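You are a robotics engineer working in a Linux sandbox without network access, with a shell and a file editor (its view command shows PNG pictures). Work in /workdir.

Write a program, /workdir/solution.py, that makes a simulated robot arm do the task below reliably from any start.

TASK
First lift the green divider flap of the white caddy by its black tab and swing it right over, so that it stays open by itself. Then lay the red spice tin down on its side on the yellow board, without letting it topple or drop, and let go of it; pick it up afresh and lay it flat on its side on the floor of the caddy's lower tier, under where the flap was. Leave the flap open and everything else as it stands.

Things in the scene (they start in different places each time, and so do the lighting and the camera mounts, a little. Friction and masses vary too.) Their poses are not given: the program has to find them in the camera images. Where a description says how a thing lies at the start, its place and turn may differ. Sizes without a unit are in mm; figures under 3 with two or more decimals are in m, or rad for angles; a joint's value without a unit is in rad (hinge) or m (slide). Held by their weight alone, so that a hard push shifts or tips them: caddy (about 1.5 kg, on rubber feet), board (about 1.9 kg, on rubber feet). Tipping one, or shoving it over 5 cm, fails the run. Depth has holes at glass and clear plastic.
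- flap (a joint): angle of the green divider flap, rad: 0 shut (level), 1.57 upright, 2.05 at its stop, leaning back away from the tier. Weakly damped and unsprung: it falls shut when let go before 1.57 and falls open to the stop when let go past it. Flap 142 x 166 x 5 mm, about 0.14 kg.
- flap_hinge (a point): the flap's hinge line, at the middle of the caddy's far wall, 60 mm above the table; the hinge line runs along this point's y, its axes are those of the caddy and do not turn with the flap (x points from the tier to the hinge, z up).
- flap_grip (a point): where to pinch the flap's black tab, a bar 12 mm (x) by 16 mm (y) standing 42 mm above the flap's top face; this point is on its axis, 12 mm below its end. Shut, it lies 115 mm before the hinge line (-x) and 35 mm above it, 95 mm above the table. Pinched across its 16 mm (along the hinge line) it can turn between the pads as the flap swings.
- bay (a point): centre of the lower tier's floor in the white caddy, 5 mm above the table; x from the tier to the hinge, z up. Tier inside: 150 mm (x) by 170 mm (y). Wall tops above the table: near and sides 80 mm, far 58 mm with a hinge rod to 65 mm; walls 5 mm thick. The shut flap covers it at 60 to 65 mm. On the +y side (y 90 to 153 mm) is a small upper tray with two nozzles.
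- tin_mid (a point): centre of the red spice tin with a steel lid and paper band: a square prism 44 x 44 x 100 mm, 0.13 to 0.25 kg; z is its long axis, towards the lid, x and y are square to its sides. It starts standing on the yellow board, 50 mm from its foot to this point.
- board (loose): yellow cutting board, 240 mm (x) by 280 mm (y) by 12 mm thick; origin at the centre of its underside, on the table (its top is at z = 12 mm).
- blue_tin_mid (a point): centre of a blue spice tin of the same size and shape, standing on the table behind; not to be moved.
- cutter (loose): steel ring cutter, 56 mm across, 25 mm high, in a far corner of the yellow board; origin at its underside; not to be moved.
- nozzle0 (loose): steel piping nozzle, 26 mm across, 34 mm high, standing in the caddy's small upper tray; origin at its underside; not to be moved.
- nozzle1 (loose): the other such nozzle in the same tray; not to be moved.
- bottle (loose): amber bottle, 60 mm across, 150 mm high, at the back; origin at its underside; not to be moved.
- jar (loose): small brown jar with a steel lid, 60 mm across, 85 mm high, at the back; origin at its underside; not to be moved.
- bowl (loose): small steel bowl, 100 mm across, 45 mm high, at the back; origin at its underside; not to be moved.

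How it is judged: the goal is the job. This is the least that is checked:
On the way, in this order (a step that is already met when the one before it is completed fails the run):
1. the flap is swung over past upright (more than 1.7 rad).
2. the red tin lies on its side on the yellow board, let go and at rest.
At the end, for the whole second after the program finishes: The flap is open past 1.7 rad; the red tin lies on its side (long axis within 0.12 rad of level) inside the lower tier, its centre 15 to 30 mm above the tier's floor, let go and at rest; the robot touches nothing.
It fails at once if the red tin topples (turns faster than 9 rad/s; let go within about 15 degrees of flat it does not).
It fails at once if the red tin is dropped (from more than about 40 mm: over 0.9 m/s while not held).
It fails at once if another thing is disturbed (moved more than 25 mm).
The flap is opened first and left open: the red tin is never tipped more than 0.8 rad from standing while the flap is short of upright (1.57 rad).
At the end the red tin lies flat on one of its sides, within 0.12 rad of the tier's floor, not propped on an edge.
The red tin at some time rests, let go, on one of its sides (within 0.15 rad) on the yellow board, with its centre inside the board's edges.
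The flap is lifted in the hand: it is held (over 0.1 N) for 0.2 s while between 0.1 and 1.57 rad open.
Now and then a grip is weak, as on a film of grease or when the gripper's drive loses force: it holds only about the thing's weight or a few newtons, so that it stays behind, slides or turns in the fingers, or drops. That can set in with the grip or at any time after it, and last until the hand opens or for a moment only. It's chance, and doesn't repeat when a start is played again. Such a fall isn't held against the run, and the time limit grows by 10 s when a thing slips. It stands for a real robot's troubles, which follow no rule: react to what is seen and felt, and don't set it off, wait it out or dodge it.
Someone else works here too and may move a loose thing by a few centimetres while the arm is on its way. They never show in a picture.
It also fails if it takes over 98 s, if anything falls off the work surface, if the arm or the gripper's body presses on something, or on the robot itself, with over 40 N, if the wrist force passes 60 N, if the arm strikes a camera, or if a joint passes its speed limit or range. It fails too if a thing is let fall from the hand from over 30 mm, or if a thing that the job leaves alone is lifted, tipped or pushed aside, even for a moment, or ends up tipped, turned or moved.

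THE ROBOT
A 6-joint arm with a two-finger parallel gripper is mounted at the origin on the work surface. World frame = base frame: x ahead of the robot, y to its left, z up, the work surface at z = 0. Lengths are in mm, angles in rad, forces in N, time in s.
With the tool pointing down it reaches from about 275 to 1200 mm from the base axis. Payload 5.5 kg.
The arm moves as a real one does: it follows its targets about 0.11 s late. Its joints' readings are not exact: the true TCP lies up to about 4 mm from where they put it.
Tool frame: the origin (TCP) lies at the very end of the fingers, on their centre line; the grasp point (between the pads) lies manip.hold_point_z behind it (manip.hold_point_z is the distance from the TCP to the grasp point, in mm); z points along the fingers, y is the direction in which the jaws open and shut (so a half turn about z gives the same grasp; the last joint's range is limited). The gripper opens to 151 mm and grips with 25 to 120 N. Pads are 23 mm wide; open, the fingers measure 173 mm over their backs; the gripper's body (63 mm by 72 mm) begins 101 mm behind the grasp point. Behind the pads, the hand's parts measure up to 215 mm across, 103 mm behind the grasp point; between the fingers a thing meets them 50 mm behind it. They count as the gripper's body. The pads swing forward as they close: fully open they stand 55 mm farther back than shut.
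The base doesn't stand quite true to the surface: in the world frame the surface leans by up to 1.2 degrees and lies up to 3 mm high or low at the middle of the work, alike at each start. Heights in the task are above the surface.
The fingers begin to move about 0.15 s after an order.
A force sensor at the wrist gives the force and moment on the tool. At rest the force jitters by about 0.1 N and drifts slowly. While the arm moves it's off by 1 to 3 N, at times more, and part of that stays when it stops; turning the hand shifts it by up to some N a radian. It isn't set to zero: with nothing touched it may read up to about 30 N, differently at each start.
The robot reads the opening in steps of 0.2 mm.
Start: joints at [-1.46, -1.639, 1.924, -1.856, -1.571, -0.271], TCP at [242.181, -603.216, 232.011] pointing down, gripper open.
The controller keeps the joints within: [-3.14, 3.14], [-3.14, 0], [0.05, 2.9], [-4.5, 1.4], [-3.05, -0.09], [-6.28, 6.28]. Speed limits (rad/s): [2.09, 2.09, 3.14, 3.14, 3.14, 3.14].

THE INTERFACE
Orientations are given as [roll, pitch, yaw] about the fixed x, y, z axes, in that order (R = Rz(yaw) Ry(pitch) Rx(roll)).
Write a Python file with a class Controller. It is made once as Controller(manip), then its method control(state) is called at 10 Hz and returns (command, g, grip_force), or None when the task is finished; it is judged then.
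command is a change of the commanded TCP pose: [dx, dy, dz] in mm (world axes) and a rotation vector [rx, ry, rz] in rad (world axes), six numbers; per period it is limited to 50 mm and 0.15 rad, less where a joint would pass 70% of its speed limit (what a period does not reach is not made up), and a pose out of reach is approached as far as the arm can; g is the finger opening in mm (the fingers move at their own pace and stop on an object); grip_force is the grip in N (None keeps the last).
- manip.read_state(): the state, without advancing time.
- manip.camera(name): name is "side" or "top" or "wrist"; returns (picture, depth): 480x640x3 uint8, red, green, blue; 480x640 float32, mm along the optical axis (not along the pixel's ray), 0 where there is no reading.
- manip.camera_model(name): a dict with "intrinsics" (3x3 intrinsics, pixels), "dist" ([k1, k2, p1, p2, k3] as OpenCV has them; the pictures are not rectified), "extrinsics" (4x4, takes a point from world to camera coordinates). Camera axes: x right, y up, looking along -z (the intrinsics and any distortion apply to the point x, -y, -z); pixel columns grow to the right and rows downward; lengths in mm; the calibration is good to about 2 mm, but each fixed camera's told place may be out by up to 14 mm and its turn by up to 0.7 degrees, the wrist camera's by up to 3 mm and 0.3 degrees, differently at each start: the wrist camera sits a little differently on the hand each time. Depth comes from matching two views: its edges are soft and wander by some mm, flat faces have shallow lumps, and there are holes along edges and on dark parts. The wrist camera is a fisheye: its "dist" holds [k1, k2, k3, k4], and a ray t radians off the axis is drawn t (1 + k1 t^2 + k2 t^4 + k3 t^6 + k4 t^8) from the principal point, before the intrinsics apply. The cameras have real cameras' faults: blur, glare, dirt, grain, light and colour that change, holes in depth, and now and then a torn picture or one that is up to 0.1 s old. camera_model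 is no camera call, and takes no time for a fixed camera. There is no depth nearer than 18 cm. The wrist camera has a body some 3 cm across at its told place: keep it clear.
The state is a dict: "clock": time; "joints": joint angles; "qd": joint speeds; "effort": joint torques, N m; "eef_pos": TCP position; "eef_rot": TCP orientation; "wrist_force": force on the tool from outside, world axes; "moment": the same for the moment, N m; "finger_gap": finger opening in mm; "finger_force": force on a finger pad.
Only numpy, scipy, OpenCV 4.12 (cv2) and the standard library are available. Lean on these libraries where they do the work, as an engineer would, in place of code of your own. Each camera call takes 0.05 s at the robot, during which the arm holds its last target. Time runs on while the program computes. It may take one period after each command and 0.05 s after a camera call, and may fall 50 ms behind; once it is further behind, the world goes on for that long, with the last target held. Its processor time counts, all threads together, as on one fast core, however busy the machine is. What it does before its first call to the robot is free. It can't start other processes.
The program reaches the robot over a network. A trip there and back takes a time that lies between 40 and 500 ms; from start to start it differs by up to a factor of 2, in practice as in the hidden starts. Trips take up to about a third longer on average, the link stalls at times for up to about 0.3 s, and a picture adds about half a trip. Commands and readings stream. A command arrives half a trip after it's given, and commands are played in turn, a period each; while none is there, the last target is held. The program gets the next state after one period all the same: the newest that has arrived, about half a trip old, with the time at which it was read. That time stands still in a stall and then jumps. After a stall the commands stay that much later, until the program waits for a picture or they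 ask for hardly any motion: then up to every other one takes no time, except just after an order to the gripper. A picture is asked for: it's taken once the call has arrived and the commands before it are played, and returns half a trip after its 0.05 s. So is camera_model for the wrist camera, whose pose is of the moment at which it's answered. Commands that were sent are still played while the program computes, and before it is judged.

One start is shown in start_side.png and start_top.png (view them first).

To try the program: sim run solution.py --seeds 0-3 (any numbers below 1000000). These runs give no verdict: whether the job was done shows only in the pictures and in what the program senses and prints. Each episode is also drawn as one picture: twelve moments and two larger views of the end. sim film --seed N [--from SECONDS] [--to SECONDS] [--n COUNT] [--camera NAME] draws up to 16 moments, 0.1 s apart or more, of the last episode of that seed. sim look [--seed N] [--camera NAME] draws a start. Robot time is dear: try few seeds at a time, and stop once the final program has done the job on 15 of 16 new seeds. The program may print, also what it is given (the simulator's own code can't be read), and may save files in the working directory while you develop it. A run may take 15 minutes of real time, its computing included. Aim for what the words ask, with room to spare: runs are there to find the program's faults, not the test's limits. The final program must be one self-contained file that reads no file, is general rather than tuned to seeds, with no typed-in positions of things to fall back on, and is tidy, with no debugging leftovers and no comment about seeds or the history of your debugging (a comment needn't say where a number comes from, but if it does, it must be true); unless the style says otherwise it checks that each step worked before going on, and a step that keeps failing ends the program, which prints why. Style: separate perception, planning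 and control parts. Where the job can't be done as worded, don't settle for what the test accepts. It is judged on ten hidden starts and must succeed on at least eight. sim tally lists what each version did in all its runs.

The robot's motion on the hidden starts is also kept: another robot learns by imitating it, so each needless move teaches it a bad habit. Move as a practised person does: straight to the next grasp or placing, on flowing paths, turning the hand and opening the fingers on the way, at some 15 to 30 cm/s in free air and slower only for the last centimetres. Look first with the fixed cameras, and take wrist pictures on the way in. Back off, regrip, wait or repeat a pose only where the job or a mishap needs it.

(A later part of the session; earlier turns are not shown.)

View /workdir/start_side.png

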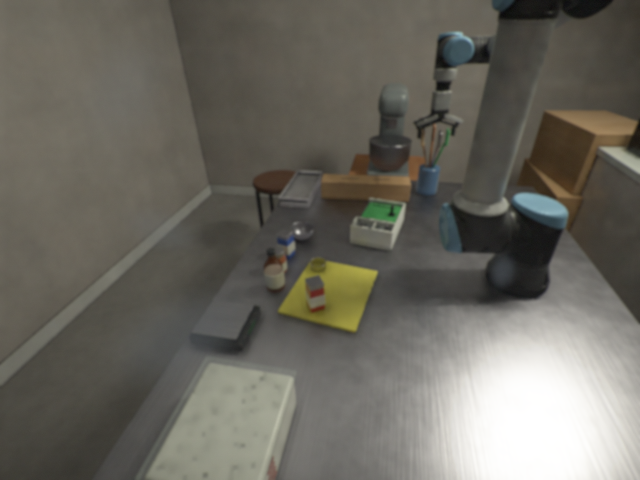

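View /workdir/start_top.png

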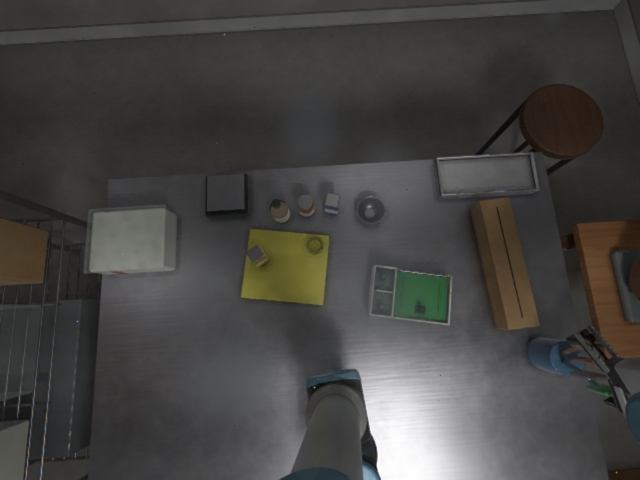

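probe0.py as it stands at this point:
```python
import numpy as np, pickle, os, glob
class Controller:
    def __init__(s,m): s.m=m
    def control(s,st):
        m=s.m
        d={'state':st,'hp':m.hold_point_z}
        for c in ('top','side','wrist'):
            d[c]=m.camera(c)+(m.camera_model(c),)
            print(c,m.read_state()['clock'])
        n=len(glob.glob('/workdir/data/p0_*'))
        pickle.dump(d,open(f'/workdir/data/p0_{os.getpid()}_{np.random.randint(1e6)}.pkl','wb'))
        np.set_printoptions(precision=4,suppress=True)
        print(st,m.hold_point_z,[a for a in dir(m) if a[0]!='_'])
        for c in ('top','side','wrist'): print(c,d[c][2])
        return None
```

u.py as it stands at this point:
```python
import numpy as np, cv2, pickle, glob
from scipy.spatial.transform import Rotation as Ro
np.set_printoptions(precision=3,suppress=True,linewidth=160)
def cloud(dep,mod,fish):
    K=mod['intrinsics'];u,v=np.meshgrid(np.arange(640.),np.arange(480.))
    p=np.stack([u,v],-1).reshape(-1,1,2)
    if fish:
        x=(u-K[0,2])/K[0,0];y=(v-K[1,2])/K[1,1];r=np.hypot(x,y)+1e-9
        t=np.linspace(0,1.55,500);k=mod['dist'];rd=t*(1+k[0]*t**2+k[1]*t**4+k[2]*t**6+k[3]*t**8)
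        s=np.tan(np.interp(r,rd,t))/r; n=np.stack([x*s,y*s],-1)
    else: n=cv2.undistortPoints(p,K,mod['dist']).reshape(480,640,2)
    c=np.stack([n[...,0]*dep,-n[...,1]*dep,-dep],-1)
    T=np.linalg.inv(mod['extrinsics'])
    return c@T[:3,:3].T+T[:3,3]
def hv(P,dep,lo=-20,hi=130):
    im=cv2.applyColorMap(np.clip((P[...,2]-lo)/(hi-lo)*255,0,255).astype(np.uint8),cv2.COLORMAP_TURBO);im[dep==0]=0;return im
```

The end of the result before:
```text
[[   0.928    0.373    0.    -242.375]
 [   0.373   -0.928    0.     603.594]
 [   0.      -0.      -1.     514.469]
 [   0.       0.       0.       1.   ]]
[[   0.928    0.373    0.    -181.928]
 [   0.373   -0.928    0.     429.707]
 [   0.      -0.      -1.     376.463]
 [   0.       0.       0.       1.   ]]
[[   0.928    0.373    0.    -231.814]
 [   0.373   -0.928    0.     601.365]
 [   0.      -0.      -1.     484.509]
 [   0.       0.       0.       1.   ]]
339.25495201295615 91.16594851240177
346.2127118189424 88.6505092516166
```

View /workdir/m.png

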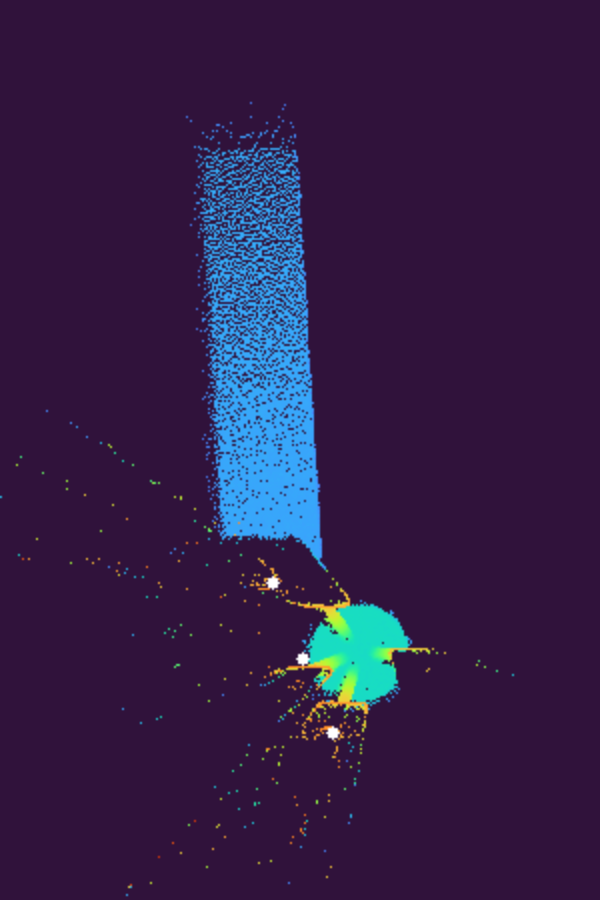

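```bash
cd /workdir; sed -i '/print/d' probe0.py; sim run probe0.py --seeds 2-11 | grep -c ran; python3 -c "
from u import *
import os
t=[]
for f in sorted(glob.glob('data/p0*'),key=os.path.getmtime):
  d=pickle.load(open(f,'rb'))
  t.append(cv2.resize(d['top'][0][150:375,180:480,::-1],(480,360),interpolation=cv2.INTER_CUBIC))
cv2.imwrite('m.png',np.vstack([np.hstack(t[i:i+4]) for i in (0,4,8)]))
"
```

View /workdir/m.png

```text
10
```

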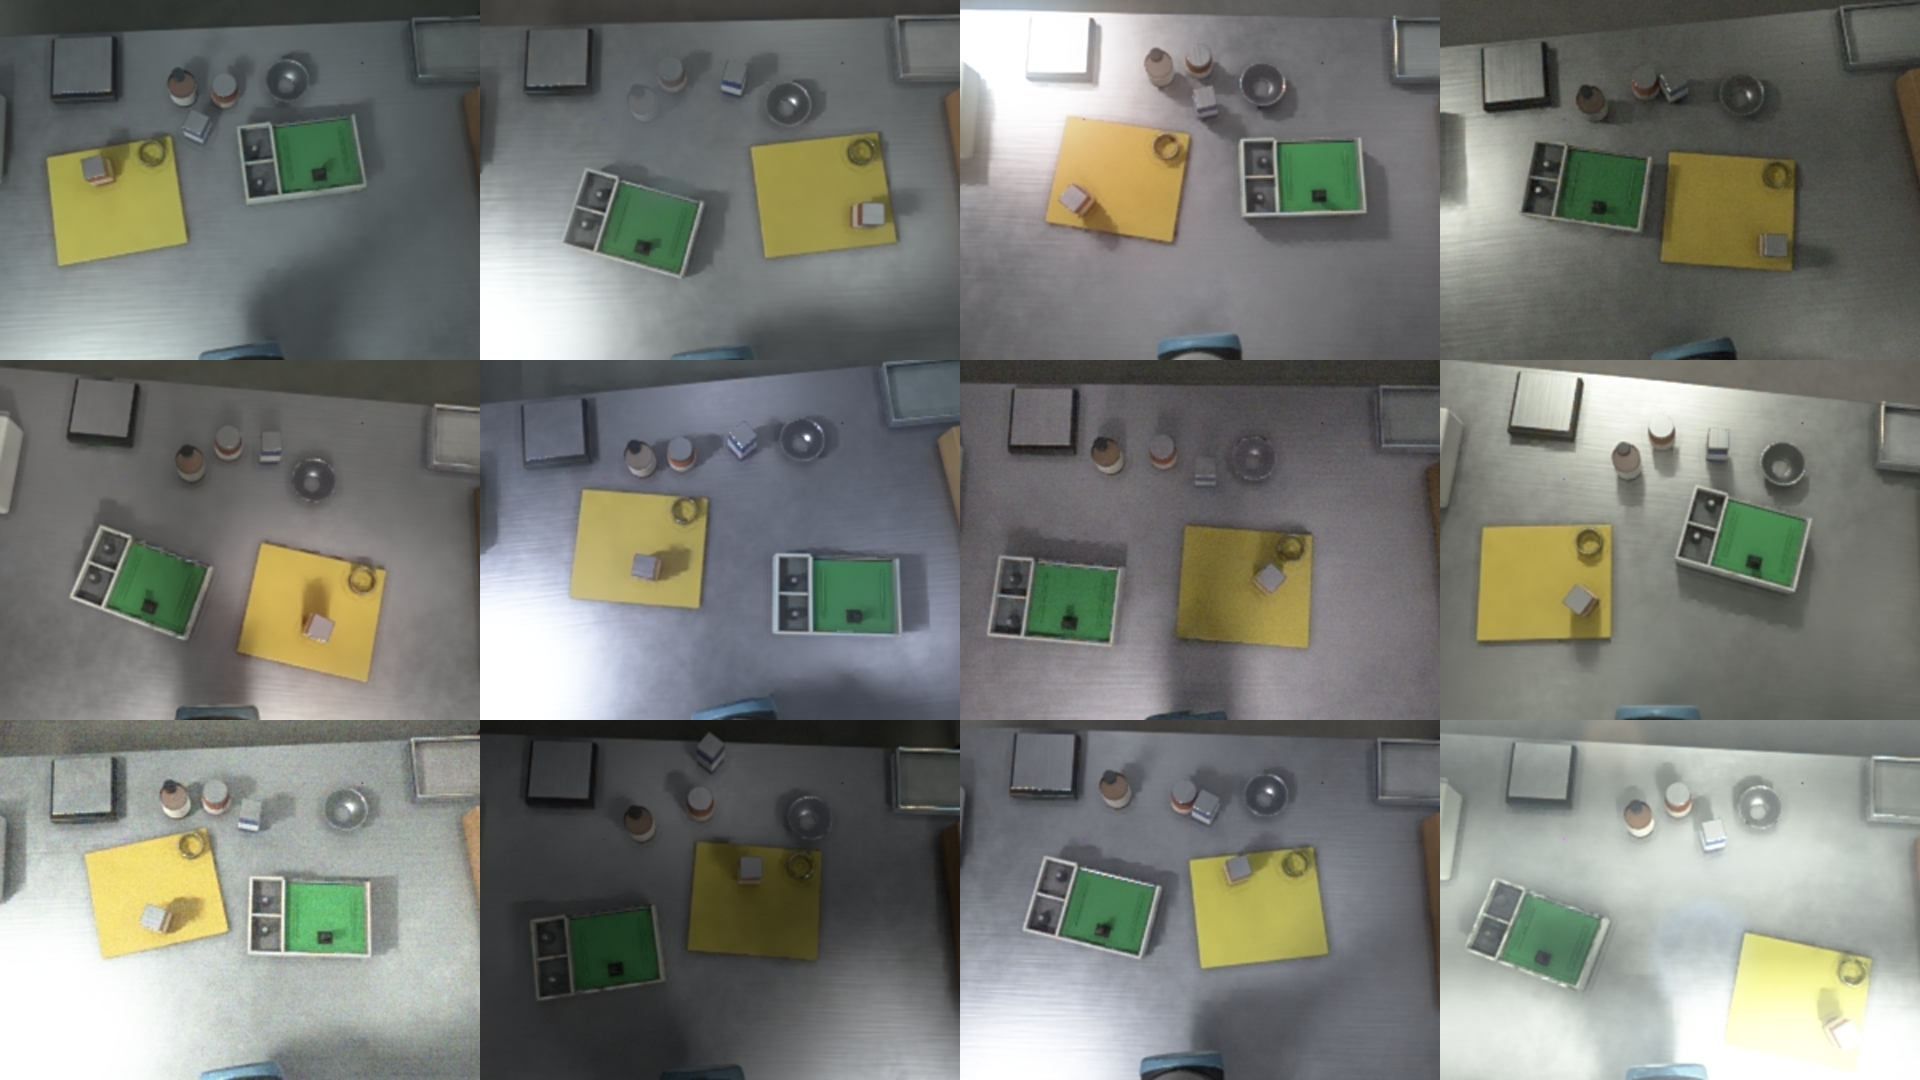

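```bash
cd /workdir; cat > probe1.py <<'E'
import numpy as np, pickle, os, cv2
from scipy.spatial.transform import Rotation as Ro
from scipy.ndimage import uniform_filter1d
E
sed -n '/^def cloud/,/^    return c@/p' u.py >> probe1.py; cat >> probe1.py <<'E'
def big(m):
    n,l,s,_=cv2.connectedComponentsWithStats(m.astype(np.uint8));return l==1+np.argmax(s[1:,4])
def hand(yaw,tilt=0): return Ro.from_euler('z',yaw)*Ro.from_euler('y',tilt)*Ro.from_euler('x',np.pi)
class Controller:
    def __init__(s,m): s.m=m;s.g=151;s.gen=s.run();s.log=[];s.pics={}
    def control(s,st):
        s.st=st
        c=next(s.gen,None)
        if c is None:
            pickle.dump((s.log,s.pics),open(f'/workdir/data/p1_{os.getpid()}.pkl','wb'));return None
        s.log.append((st,s.p.copy(),s.R.as_rotvec(),s.g))
        return c,s.g,30
    def step(s,p,R):
        c=np.r_[p-s.p,(R*s.R.inv()).as_rotvec()];s.p=np.array(p,float);s.R=R;return c
    def go(s,p,R,v=250):
        p0,R0=s.p,s.R;w=(R*R0.inv()).as_rotvec()
        n=int(max(np.linalg.norm(p-p0)/v,np.linalg.norm(w)/.8)*15)+3
        for t in np.linspace(0,1,n+1)[1:]:
            u=t*t*(3-2*t);yield s.step(p0+(p-p0)*u,Ro.from_rotvec(w*u)*R0)
    def wait(s,n):
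        for i in range(n): yield np.zeros(6)
    def pic(s,name,c='wrist'):
        t=s.st['clock']
        a=s.m.camera(c);st=s.m.read_state();s.pics[name]=a+(s.m.camera_model(c),st);return s.pics[name]
    def run(s):
        s.p=np.array(s.st['eef_pos']);s.R=Ro.from_euler('xyz',s.st['eef_rot'])
        im,dep,mod,_=s.pic('top','top');P=cloud(dep,mod,0);f=im.astype(float)
        ok=(dep>0)&(P[...,0]>300)&(P[...,0]<900)&(abs(P[...,1])<420)
        P[...,2]-=np.median(P[ok][:,2])
        g=big(ok&(f[...,1]>1.25*np.maximum(f[...,0],f[...,2])));y=big(ok&(np.minimum(f[...,0],f[...,1])>1.4*f[...,2])&(P[...,2]<25))
        fc=P[g].mean(0);bc=P[y].mean(0)
        t=big(ok&(P[...,2]>95)&(np.linalg.norm(P[...,:2]-bc[:2],axis=-1)<150));tc=P[t].mean(0)
        print(fc,bc,tc)
        yield from s.go(s.p+[0,10,50],s.R)
        yield from s.go(np.array([400,-400,280]),hand(-.7))
        s.g=60
        yield from s.go(np.array([fc[0]-40,fc[1],150]),hand(0));yield from s.wait(2);s.pic('flap')
        yield from s.go(np.array([fc[0]-40,fc[1],125]),hand(0));yield from s.wait(2);s.pic('flap2')
        yield from s.go(np.array([fc[0]-40,fc[1],200]),hand(0))
        s.g=85
        yield from s.go(np.array([tc[0]-55,tc[1],150]),hand(0,-.78));yield from s.wait(2);s.pic('tin');s.pic('tins','side')
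        s.g=44
        yield from s.go(np.array([tc[0]-55,tc[1],170]),hand(0,0));yield from s.wait(4);s.pic('tin2');s.pic('tin2s','side')
        s.g=0
        d=bc[:2]-tc[:2];q=bc[:2]+d/np.linalg.norm(d)*50
        yield from s.go(np.r_[q,150],hand(0,0))
        yield from s.go(np.r_[q,24],hand(0,0));yield from s.wait(5);s.pic('board')
        f0=s.st['wrist_force']
        for i in range(50):
            yield s.step(s.p-[0,0,.4],s.R)
            if s.st['wrist_force'][2]-f0[2]>6:break
        yield from s.wait(6)
        yield from s.go(s.p+[0,0,20],s.R)
E
sim run probe1.py --seeds 0; python3 -c "
from u import *
log,pics=pickle.load(open(glob.glob('data/p1*')[0],'rb'))
for i,(st,p,r,g) in enumerate(log):
  if i%2==0 or i>len(log)-45: print('%.2f'%st['clock'],p,st['eef_pos']-p,st['wrist_force'],g,st['finger_gap'],st['finger_force'])
t=[pics[k][0][...,::-1] for k in ('flap','flap2','tin','tin2','board','tin2s')]
cv2.imwrite('m.png',np.vstack([np.hstack(t[:3]),np.hstack(t[3:])]))
"
```

View /workdir/m.png

```text
seed 0: ran (22.72 s, 0.07 s of it while the program computed)
  peaks (forces smoothed over 0.04 s; joint_speed as a share of its limit): {'wrist_N': 24.17, 'joint_speed': 0.51}
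  printed:
    [488.79571989 153.92234746  62.36636852] [ 554.15465796 -201.98329936    8.28398905] [ 499.09776343 -281.75497541  105.90644321]
seed 0 drawn, picture: /workdir/pics/film_13_0.png
1 run
0.00 [ 242.164 -602.452  235.692] [ 0.    -0.741 -3.704] [ 2.322  4.327 -7.239] 151 150.809 0.0
0.38 [ 242.164 -598.192  256.988] [  0.02   -4.598 -23.685] [ 1.959  4.649 -7.089] 151 150.809 0.0
0.58 [ 242.164 -593.933  278.284] [ -0.01   -6.166 -31.857] [ 1.187  4.489 -8.59 ] 151 150.809 0.0
0.78 [ 243.738 -591.266  281.968] [ -1.52   -4.752 -13.468] [ 1.406  4.561 -6.5  ] 151 150.809 0.0
0.98 [ 255.175 -577.267  281.824] [-12.549 -15.823  -0.413] [ 1.977  4.123 -7.034] 151 150.809 0.0
1.18 [ 275.093 -552.887  281.573] [-25.743 -31.628   0.334] [ 2.021  3.631 -7.302] 151 150.809 0.0
1.38 [ 300.409 -521.9    281.254] [-34.743 -42.687   0.441] [ 2.136  5.049 -7.274] 151 150.809 0.0
1.57 [ 328.037 -488.083  280.906] [-40.298 -49.632   0.521] [ 1.22   4.483 -7.343] 151 150.809 0.0
1.78 [ 354.895 -455.209  280.568] [-39.297 -48.486   0.533] [-0.119  4.807 -7.693] 151 150.809 0.0
1.98 [ 377.897 -427.054  280.278] [-34.922 -43.111   0.522] [ 1.287  3.987 -7.26 ] 151 150.809 0.0
2.17 [ 393.96  -407.393  280.076] [-27.012 -33.34    0.397] [ 0.239  4.573 -7.281] 151 150.809 0.0
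2.38 [ 400. -400.  280.] [-12.766 -15.77    0.205] [ 0.613  4.258 -7.84 ] 151 150.809 0.0
2.58 [ 400.412 -395.32   278.902] [-2.385 -7.162  1.153] [ 1.128  4.79  -7.219] 60 150.809 0.0
2.78 [ 401.588 -381.978  275.77 ] [ -1.41  -16.152   3.803] [ 1.18   4.058 -7.997] 60 144.595 0.0
2.98 [ 403.433 -361.025  270.853] [ -2.394 -27.545   6.453] [ 0.632  3.532 -7.038] 60 115.915 0.0
3.18 [ 405.857 -333.511  264.396] [ -3.208 -37.578   8.862] [ 0.453  3.486 -7.83 ] 60 77.914 0.0
3.38 [ 408.766 -300.486  256.645] [ -4.074 -47.111  11.043] [ 0.056  3.329 -7.553] 60 59.989 0.0
3.58 [ 412.069 -262.998  247.847] [ -4.503 -52.895  12.478] [ 0.416  3.692 -7.242] 60 59.989 0.0
3.77 [ 415.672 -222.099  238.248] [ -5.085 -59.831  14.102] [ 0.436  3.306 -6.83 ] 60 59.989 0.0
3.98 [ 419.482 -178.838  228.095] [ -5.217 -62.124  14.655] [-0.579  4.013 -6.542] 60 59.989 0.0
4.18 [ 423.409 -134.264  217.634] [ -5.409 -64.417  15.177] [ 0.286  2.49  -7.241] 60 59.989 0.0
4.38 [427.359 -89.428 207.112] [ -5.447 -65.214  15.336] [-1.478  4.434 -7.444] 60 59.989 0.0
4.58 [431.239 -45.379 196.774] [ -5.368 -64.514  15.165] [ 0.025  3.47  -7.495] 60 59.989 0.0
4.78 [434.957  -3.168 186.868] [ -5.164 -62.251  14.651] [-0.914  3.025 -7.656] 60 59.989 0.0
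4.98 [438.422  36.157 177.638] [ -4.85  -58.516  13.753] [ 0.435  3.301 -6.704] 60 59.989 0.0
5.17 [441.539  71.544 169.333] [ -4.579 -54.835  12.877] [-1.108  1.814 -8.034] 60 59.989 0.0
5.38 [444.217 101.945 162.198] [ -3.84  -46.375  10.925] [-0.882  3.695 -7.356] 60 59.989 0.0
5.58 [446.363 126.31  156.48 ] [ -3.167 -37.965   8.95 ] [-1.411  3.192 -6.827] 60 59.989 0.0
5.78 [447.885 143.588 152.425] [ -2.41  -28.028   6.576] [-0.679  2.242 -6.808] 60 59.989 0.0
5.98 [448.691 152.73  150.28 ] [ -1.441 -16.586   3.905] [-0.746  3.507 -6.825] 60 59.989 0.0
6.17 [448.796 153.922 150.   ] [-0.48  -5.23   1.194] [-1.3   3.07 -6.76] 60 59.989 0.0
6.38 [448.796 153.922 146.094] [-0.022 -0.292  3.993] [-1.009  3.116 -7.362] 60 59.989 0.0
6.81 [448.796 153.922 128.906] [ 0.157 -0.035 19.432] [-1.128  2.507 -6.734] 60 59.989 0.0
7.01 [448.796 153.922 125.   ] [ 0.163 -0.04   9.644] [-1.039  2.703 -7.098] 60 59.989 0.0
7.20 [448.796 153.922 129.155] [-0.175 -0.044 -3.644] [-1.066  3.254 -7.735] 60 59.989 0.0
7.60 [448.796 153.922 154.519] [ -0.149  -0.032 -28.022] [-0.849  3.077 -8.025] 60 59.989 0.0
7.81 [448.796 153.922 185.131] [ -0.135  -0.035 -39.988] [-0.586  3.292 -8.252] 60 59.989 0.0
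8.01 [448.796 153.922 200.   ] [  0.179  -0.019 -24.722] [-1.467  2.522 -7.303] 60 59.989 0.0
8.21 [448.732 147.992 199.319] [ 0.406  5.883 -2.654] [-1.769  3.466 -6.077] 85 59.989 0.0
8.41 [448.552 131.343 197.409] [ 0.343 19.176  2.229] [-1.1    3.498 -6.899] 85 72.895 0.0
8.61 [448.276 105.69  194.465] [ 0.431 31.663  3.654] [-1.34   1.874 -8.056] 85 85.084 0.0
8.81 [447.92   72.75  190.684] [ 0.603 42.87   5.006] [-0.638  3.46  -7.894] 85 85.084 0.0
9.01 [447.505  34.236 186.264] [ 0.716 51.112  6.004] [-0.795  3.179 -6.821] 85 85.084 0.0
9.20 [447.048  -8.137 181.401] [ 0.775 58.589  6.821] [-0.711  2.417 -8.203] 85 85.084 0.0
9.41 [446.568 -52.653 176.293] [ 0.747 60.551  7.011] [-1.372  2.97  -6.489] 85 85.084 0.0
9.61 [446.084 -97.598 171.135] [ 0.694 61.853  7.026] [ 0.733  2.543 -6.615] 85 85.084 0.0
9.80 [ 445.613 -141.257  166.124] [ 0.714 62.616  7.004] [-0.691  3.324 -8.016] 85 85.084 0.0
10.01 [ 445.174 -181.915  161.458] [ 0.722 57.215  6.232] [-1.343  4.018 -9.713] 85 85.084 0.0
10.21 [ 444.787 -217.857  157.333] [ 0.735 51.157  5.565] [-1.403  3.614 -8.946] 85 85.084 0.0
10.41 [ 444.469 -247.367  153.946] [ 0.662 42.76   4.709] [-1.305  3.327 -8.507] 85 85.084 0.0
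10.61 [ 444.238 -268.732  151.495] [ 0.474 32.021  3.572] [-0.078  1.994 -9.115] 85 85.084 0.0
10.81 [ 444.114 -280.237  150.174] [ 0.244 18.959  2.131] [-0.656  1.96  -8.94 ] 85 85.084 0.0
11.01 [ 444.098 -281.755  150.   ] [0.057 5.189 0.598] [-0.115  2.561 -9.292] 85 85.084 0.0
11.21 [ 444.098 -281.755  150.199] [-0.037  0.233 -0.219] [-0.292  3.094 -9.502] 44 85.084 0.0
11.75 [ 444.098 -281.755  151.649] [-0.002  0.003 -1.589] [-0.418  2.52  -9.429] 44 85.084 0.0
11.94 [ 444.098 -281.755  154.173] [-0.125  0.158 -3.39 ] [ 0.135  3.051 -9.529] 44 57.36 0.0
12.15 [ 444.098 -281.755  157.38 ] [-0.225  0.388 -4.447] [-0.098  2.763 -9.219] 44 43.976 0.0
12.34 [ 444.098 -281.755  160.881] [-0.325  0.509 -5.148] [-0.726  3.289 -8.554] 44 43.976 0.0
12.55 [ 444.098 -281.755  164.285] [-0.309  0.408 -4.86 ] [-0.976  3.551 -7.713] 44 43.976 0.0
12.75 [ 444.098 -281.755  167.199] [-0.177  0.243 -4.288] [-1.806  2.748 -7.539] 44 43.976 0.0
12.95 [ 444.098 -281.755  169.235] [-0.068  0.086 -3.122] [-1.006  2.494 -7.376] 44 43.976 0.0
13.15 [ 444.098 -281.755  170.   ] [ 0.07   0.009 -1.443] [-0.319  2.735 -7.616] 44 43.976 0.0
13.34 [ 444.098 -281.755  170.   ] [ 0.161 -0.041 -0.192] [-0.915  2.994 -7.218] 44 43.976 0.0
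13.55 [ 444.098 -281.755  170.   ] [ 0.075 -0.016 -0.007] [-1.396  3.148 -7.388] 44 43.976 0.0
14.09 [ 451.767 -275.057  168.892] [-7.661 -6.733  1.129] [-1.446  2.937 -7.484] 0 43.976 0.0
14.30 [ 471.547 -257.782  166.035] [-23.018 -20.228   3.391] [-1.744  2.637 -7.166] 0 31.07 0.0
14.50 [ 498.593 -234.162  162.128] [-34.002 -29.909   4.97 ] [-1.414  3.211 -6.689] 0 0.47800000000000004 0.0
14.69 [ 528.061 -208.426  157.872] [-39.707 -34.978   5.858] [-1.324  2.575 -7.232] 0 0.0 0.0
14.90 [ 555.107 -184.806  153.965] [-36.724 -32.373   5.409] [-1.903  2.437 -7.766] 0 -0.0 0.0
15.10 [ 574.886 -167.531  151.108] [-28.443 -25.055   4.182] [-1.082  4.05  -6.63 ] 0 0.0 0.0
15.30 [ 582.556 -160.833  150.   ] [-13.683 -12.095   2.054] [-0.937  3.262 -7.666] 0 0.0 0.0
15.50 [ 582.556 -160.833  136.896] [-1.801 -1.596 13.358] [-0.583  3.086 -6.948] 0 -0.0 0.0
15.70 [ 582.556 -160.833  105.648] [ 0.258 -0.169 37.062] [-1.109  3.102 -6.049] 0 0.0 0.0
15.89 [ 582.556 -160.833   68.352] [ 0.32  -0.219 49.756] [-0.167  2.829 -7.357] 0 0.0 0.0
16.10 [ 582.556 -160.833   37.104] [ 0.235 -0.182 45.124] [-0.383  2.802 -7.043] 0 -0.0 0.0
16.30 [ 582.556 -160.833   24.   ] [ 0.005 -0.041 23.959] [-0.748  2.187 -7.867] 0 0.0 0.0
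16.50 [ 582.556 -160.833   24.   ] [-0.244  0.154  3.316] [-0.916  3.14  -7.955] 0 -0.0 0.0
16.70 [ 582.556 -160.833   24.   ] [-0.085  0.047 -0.004] [-1.222  3.101 -7.31 ] 0 0.0 0.0
16.80 [ 582.556 -160.833   24.   ] [-0.023  0.014 -0.006] [-1.069  3.113 -7.073] 0 0.0 0.0
16.90 [ 582.556 -160.833   23.6  ] [ 0.009 -0.003  0.402] [-1.045  3.261 -7.215] 0 -0.0 0.0
17.27 [ 582.556 -160.833   23.2  ] [ 0.028 -0.012  0.816] [-1.111  3.181 -7.393] 0 -0.0 0.0
17.37 [ 582.556 -160.833   22.8  ] [ 0.044 -0.025  1.067] [-1.208  3.004 -7.323] 0 0.0 0.0
17.47 [ 582.556 -160.833   22.4  ] [-0.009 -0.029  1.057] [-1.096  2.615 -7.299] 0 0.0 0.0
17.57 [ 582.556 -160.833   22.   ] [-0.005  0.007  1.087] [-1.293  3.095 -7.889] 0 0.0 0.0
17.67 [ 582.556 -160.833   21.6  ] [ 0.034 -0.043  1.106] [-1.447  2.747 -7.323] 0 0.0 0.0
17.77 [ 582.556 -160.833   21.2  ] [ 0.012 -0.03   1.09 ] [-1.521  2.931 -7.477] 0 -0.0 0.0
17.87 [ 582.556 -160.833   20.8  ] [-0.    -0.03   1.087] [-1.222  2.987 -7.289] 0 -0.0 0.0
17.97 [ 582.556 -160.833   20.4  ] [-0.001 -0.007  1.081] [-1.228  2.987 -7.184] 0 0.0 0.0
18.07 [ 582.556 -160.833   20.   ] [ 0.031 -0.037  1.115] [-1.095  3.342 -6.922] 0 0.0 0.0
18.17 [ 582.556 -160.833   19.6  ] [ 0.035 -0.035  1.107] [-0.95   3.217 -7.219] 0 -0.0 0.0
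18.27 [ 582.556 -160.833   19.2  ] [ 0.014 -0.042  1.072] [-1.146  3.064 -7.386] 0 0.0 0.0
18.37 [ 582.556 -160.833   18.8  ] [-0.001 -0.021  1.068] [-1.165  2.707 -7.073] 0 -0.0 0.0
18.47 [ 582.556 -160.833   18.4  ] [ 0.009 -0.011  1.096] [-0.974  2.76  -7.366] 0 0.0 0.0
18.57 [ 582.556 -160.833   18.   ] [ 0.003 -0.022  1.05 ] [-1.094  3.007 -6.904] 0 -0.0 0.0
18.67 [ 582.556 -160.833   17.6  ] [ 0.004 -0.013  1.088] [-1.255  2.918 -7.231] 0 0.0 0.0
18.77 [ 582.556 -160.833   17.2  ] [ 0.019 -0.034  1.083] [-1.291  2.933 -7.205] 0 0.0 0.0
18.87 [ 582.556 -160.833   16.8  ] [ 0.049 -0.027  1.116] [-1.006  3.019 -7.21 ] 0 0.0 0.0
18.97 [ 582.556 -160.833   16.4  ] [ 0.018 -0.02   1.083] [-1.182  3.069 -7.273] 0 -0.0 0.0
19.07 [ 582.556 -160.833   16.   ] [0.014 0.002 1.077] [-1.083  2.801 -7.3  ] 0 -0.0 0.0
19.16 [ 582.556 -160.833   15.6  ] [ 0.05  -0.059  1.157] [-1.113  2.901 -7.098] 0 0.0 0.0
19.27 [ 582.556 -160.833   15.2  ] [ 0.013 -0.022  1.07 ] [-1.133  3.054 -7.258] 0 0.0 0.0
19.37 [ 582.556 -160.833   14.8  ] [-0.014 -0.01   1.062] [-1.308  2.86  -7.386] 0 -0.0 0.0
19.46 [ 582.556 -160.833   14.4  ] [ 0.029 -0.017  1.108] [-1.217  3.05  -7.159] 0 -0.0 0.0
19.57 [ 582.556 -160.833   14.   ] [ 0.022 -0.026  1.08 ] [-0.898  2.887 -7.002] 0 0.0 0.0
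19.67 [ 582.556 -160.833   13.6  ] [ 0.016 -0.011  1.102] [-1.176  3.362 -7.248] 0 -0.0 0.0
19.77 [ 582.556 -160.833   13.2  ] [ 0.009 -0.028  1.091] [-0.898  3.084 -6.991] 0 0.0 0.0
19.87 [ 582.556 -160.833   12.8  ] [ 0.029 -0.032  1.095] [-1.115  2.658 -7.142] 0 -0.0 0.0
19.97 [ 582.556 -160.833   12.4  ] [ 0.032 -0.022  1.1  ] [-0.887  2.812 -6.898] 0 0.0 0.0
20.07 [ 582.556 -160.833   12.   ] [-0.008  0.022  1.047] [-0.839  3.057 -7.212] 0 -0.0 0.0
20.16 [ 582.556 -160.833   11.6  ] [ 0.031 -0.042  1.143] [-0.852  3.117 -7.113] 0 -0.0 0.0
20.27 [ 582.556 -160.833   11.2  ] [ 0.047 -0.05   1.121] [-0.999  3.095 -7.198] 0 0.0 0.0
20.37 [ 582.556 -160.833   11.2  ] [ 0.083 -0.101  0.786] [-4.336  4.201  0.361] 0 0.0 3.6787001364064054
20.47 [ 582.556 -160.833   11.2  ] [ 0.071 -0.098  0.58 ] [-9.754  6.666 11.209] 0 0.0 9.249183683641604
20.57 [ 582.556 -160.833   11.2  ] [ 0.133 -0.15   0.609] [-11.43    7.634  14.134] 0 0.0 10.724973713295185
20.67 [ 582.556 -160.833   11.2  ] [ 0.112 -0.128  0.6  ] [-11.382   7.768  14.117] 0 0.0 10.683510477247182
20.76 [ 582.556 -160.833   11.2  ] [ 0.108 -0.102  0.599] [-11.115   7.593  14.04 ] 0 0.0 10.650004010094563
20.87 [ 582.556 -160.833   11.2  ] [ 0.15  -0.134  0.638] [-11.487   7.751  13.858] 0 0.0 10.642165773533634
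20.96 [ 582.556 -160.833   14.325] [ 0.154 -0.141 -2.487] [-11.288   7.633  14.092] 0 0.0 10.63507198530715
21.07 [ 582.556 -160.833   21.2  ] [ 0.107 -0.135 -9.401] [-10.962   7.492  13.244] 0 0.0 10.332372481134371
21.16 [ 582.556 -160.833   28.075] [ -0.039   0.011 -15.485] [-0.787  2.88  -7.73 ] 0 0.0 0.0
21.27 [ 582.556 -160.833   31.2  ] [ -0.134   0.068 -14.158] [-0.705  3.197 -7.64 ] 0 0.0 0.0
```

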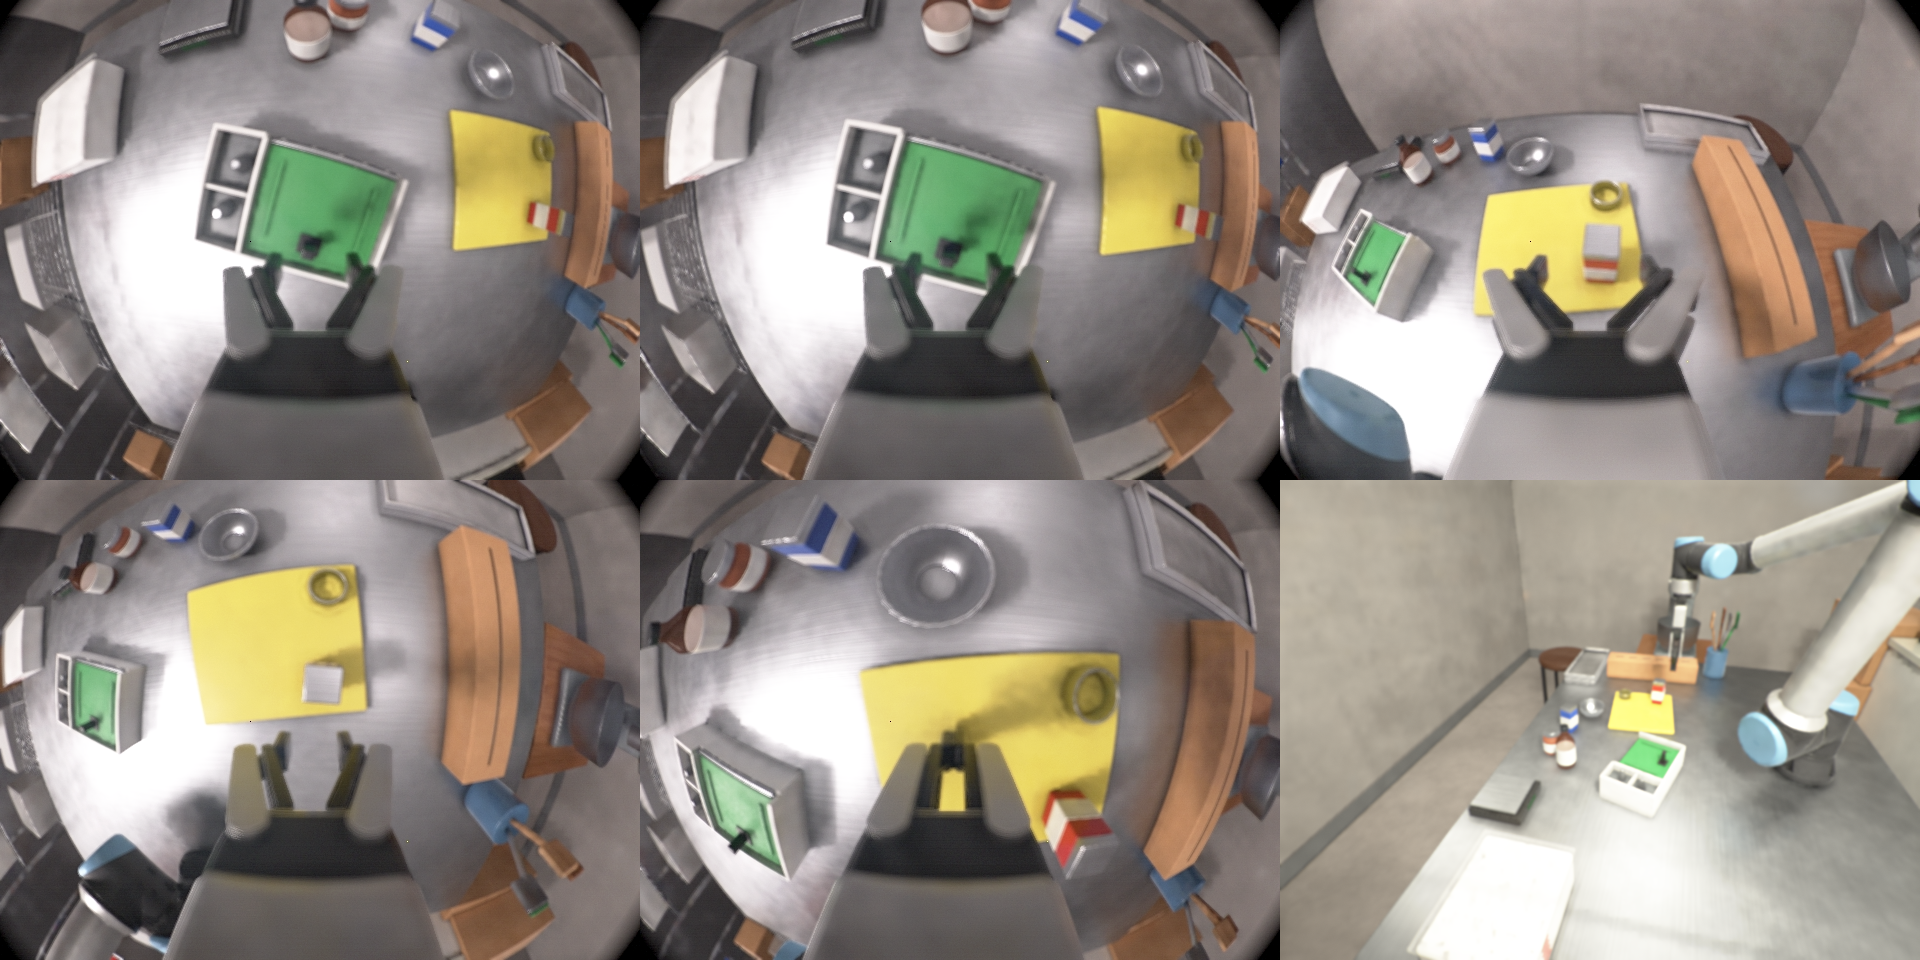

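```bash
cd /workdir; python3 -c "
from u import *
log,pics=pickle.load(open(glob.glob('data/p1*')[0],'rb'))
rows=[]
for k,box in (('flap2',(180,100,440,310)),('tin',(220,170,420,330)),('board',(240,200,500,410))):
    im,dep,mod,st=pics[k];P=cloud(dep,mod,1)
    ok=(dep>0)&(abs(P[...,2])<6)&(P[...,0]>250)&(P[...,0]<800)&(abs(P[...,1])<400)
    Q=P[ok];A=np.c_[Q[:,:2]-[550,0],np.ones(len(Q))];c=np.linalg.lstsq(A,Q[:,2],rcond=None)[0];print(k,c*[1000,1000,1],np.std(A@c-Q[:,2]),st['clock'],st['eef_pos'])
    a=[im[...,::-1],hv(P,dep,0,130)]
    rows.append(np.hstack([cv2.resize(x[box[1]:box[3],box[0]:box[2]],(800,640),interpolation=cv2.INTER_NEAREST) for x in a]))
cv2.imwrite('m.png',np.vstack(rows))
"
```

View /workdir/m.png

```text
flap2 [8.792 4.601 2.631] 0.8356888564416226 7.35 [448.764 153.899 125.021]
tin [8.438 5.591 1.082] 1.0126628968656404 11.3583 [ 444.112 -281.789  150.034]
board [7.186 5.685 3.49 ] 0.7215939165876013 17.1 [ 582.562 -160.806   24.008]
```

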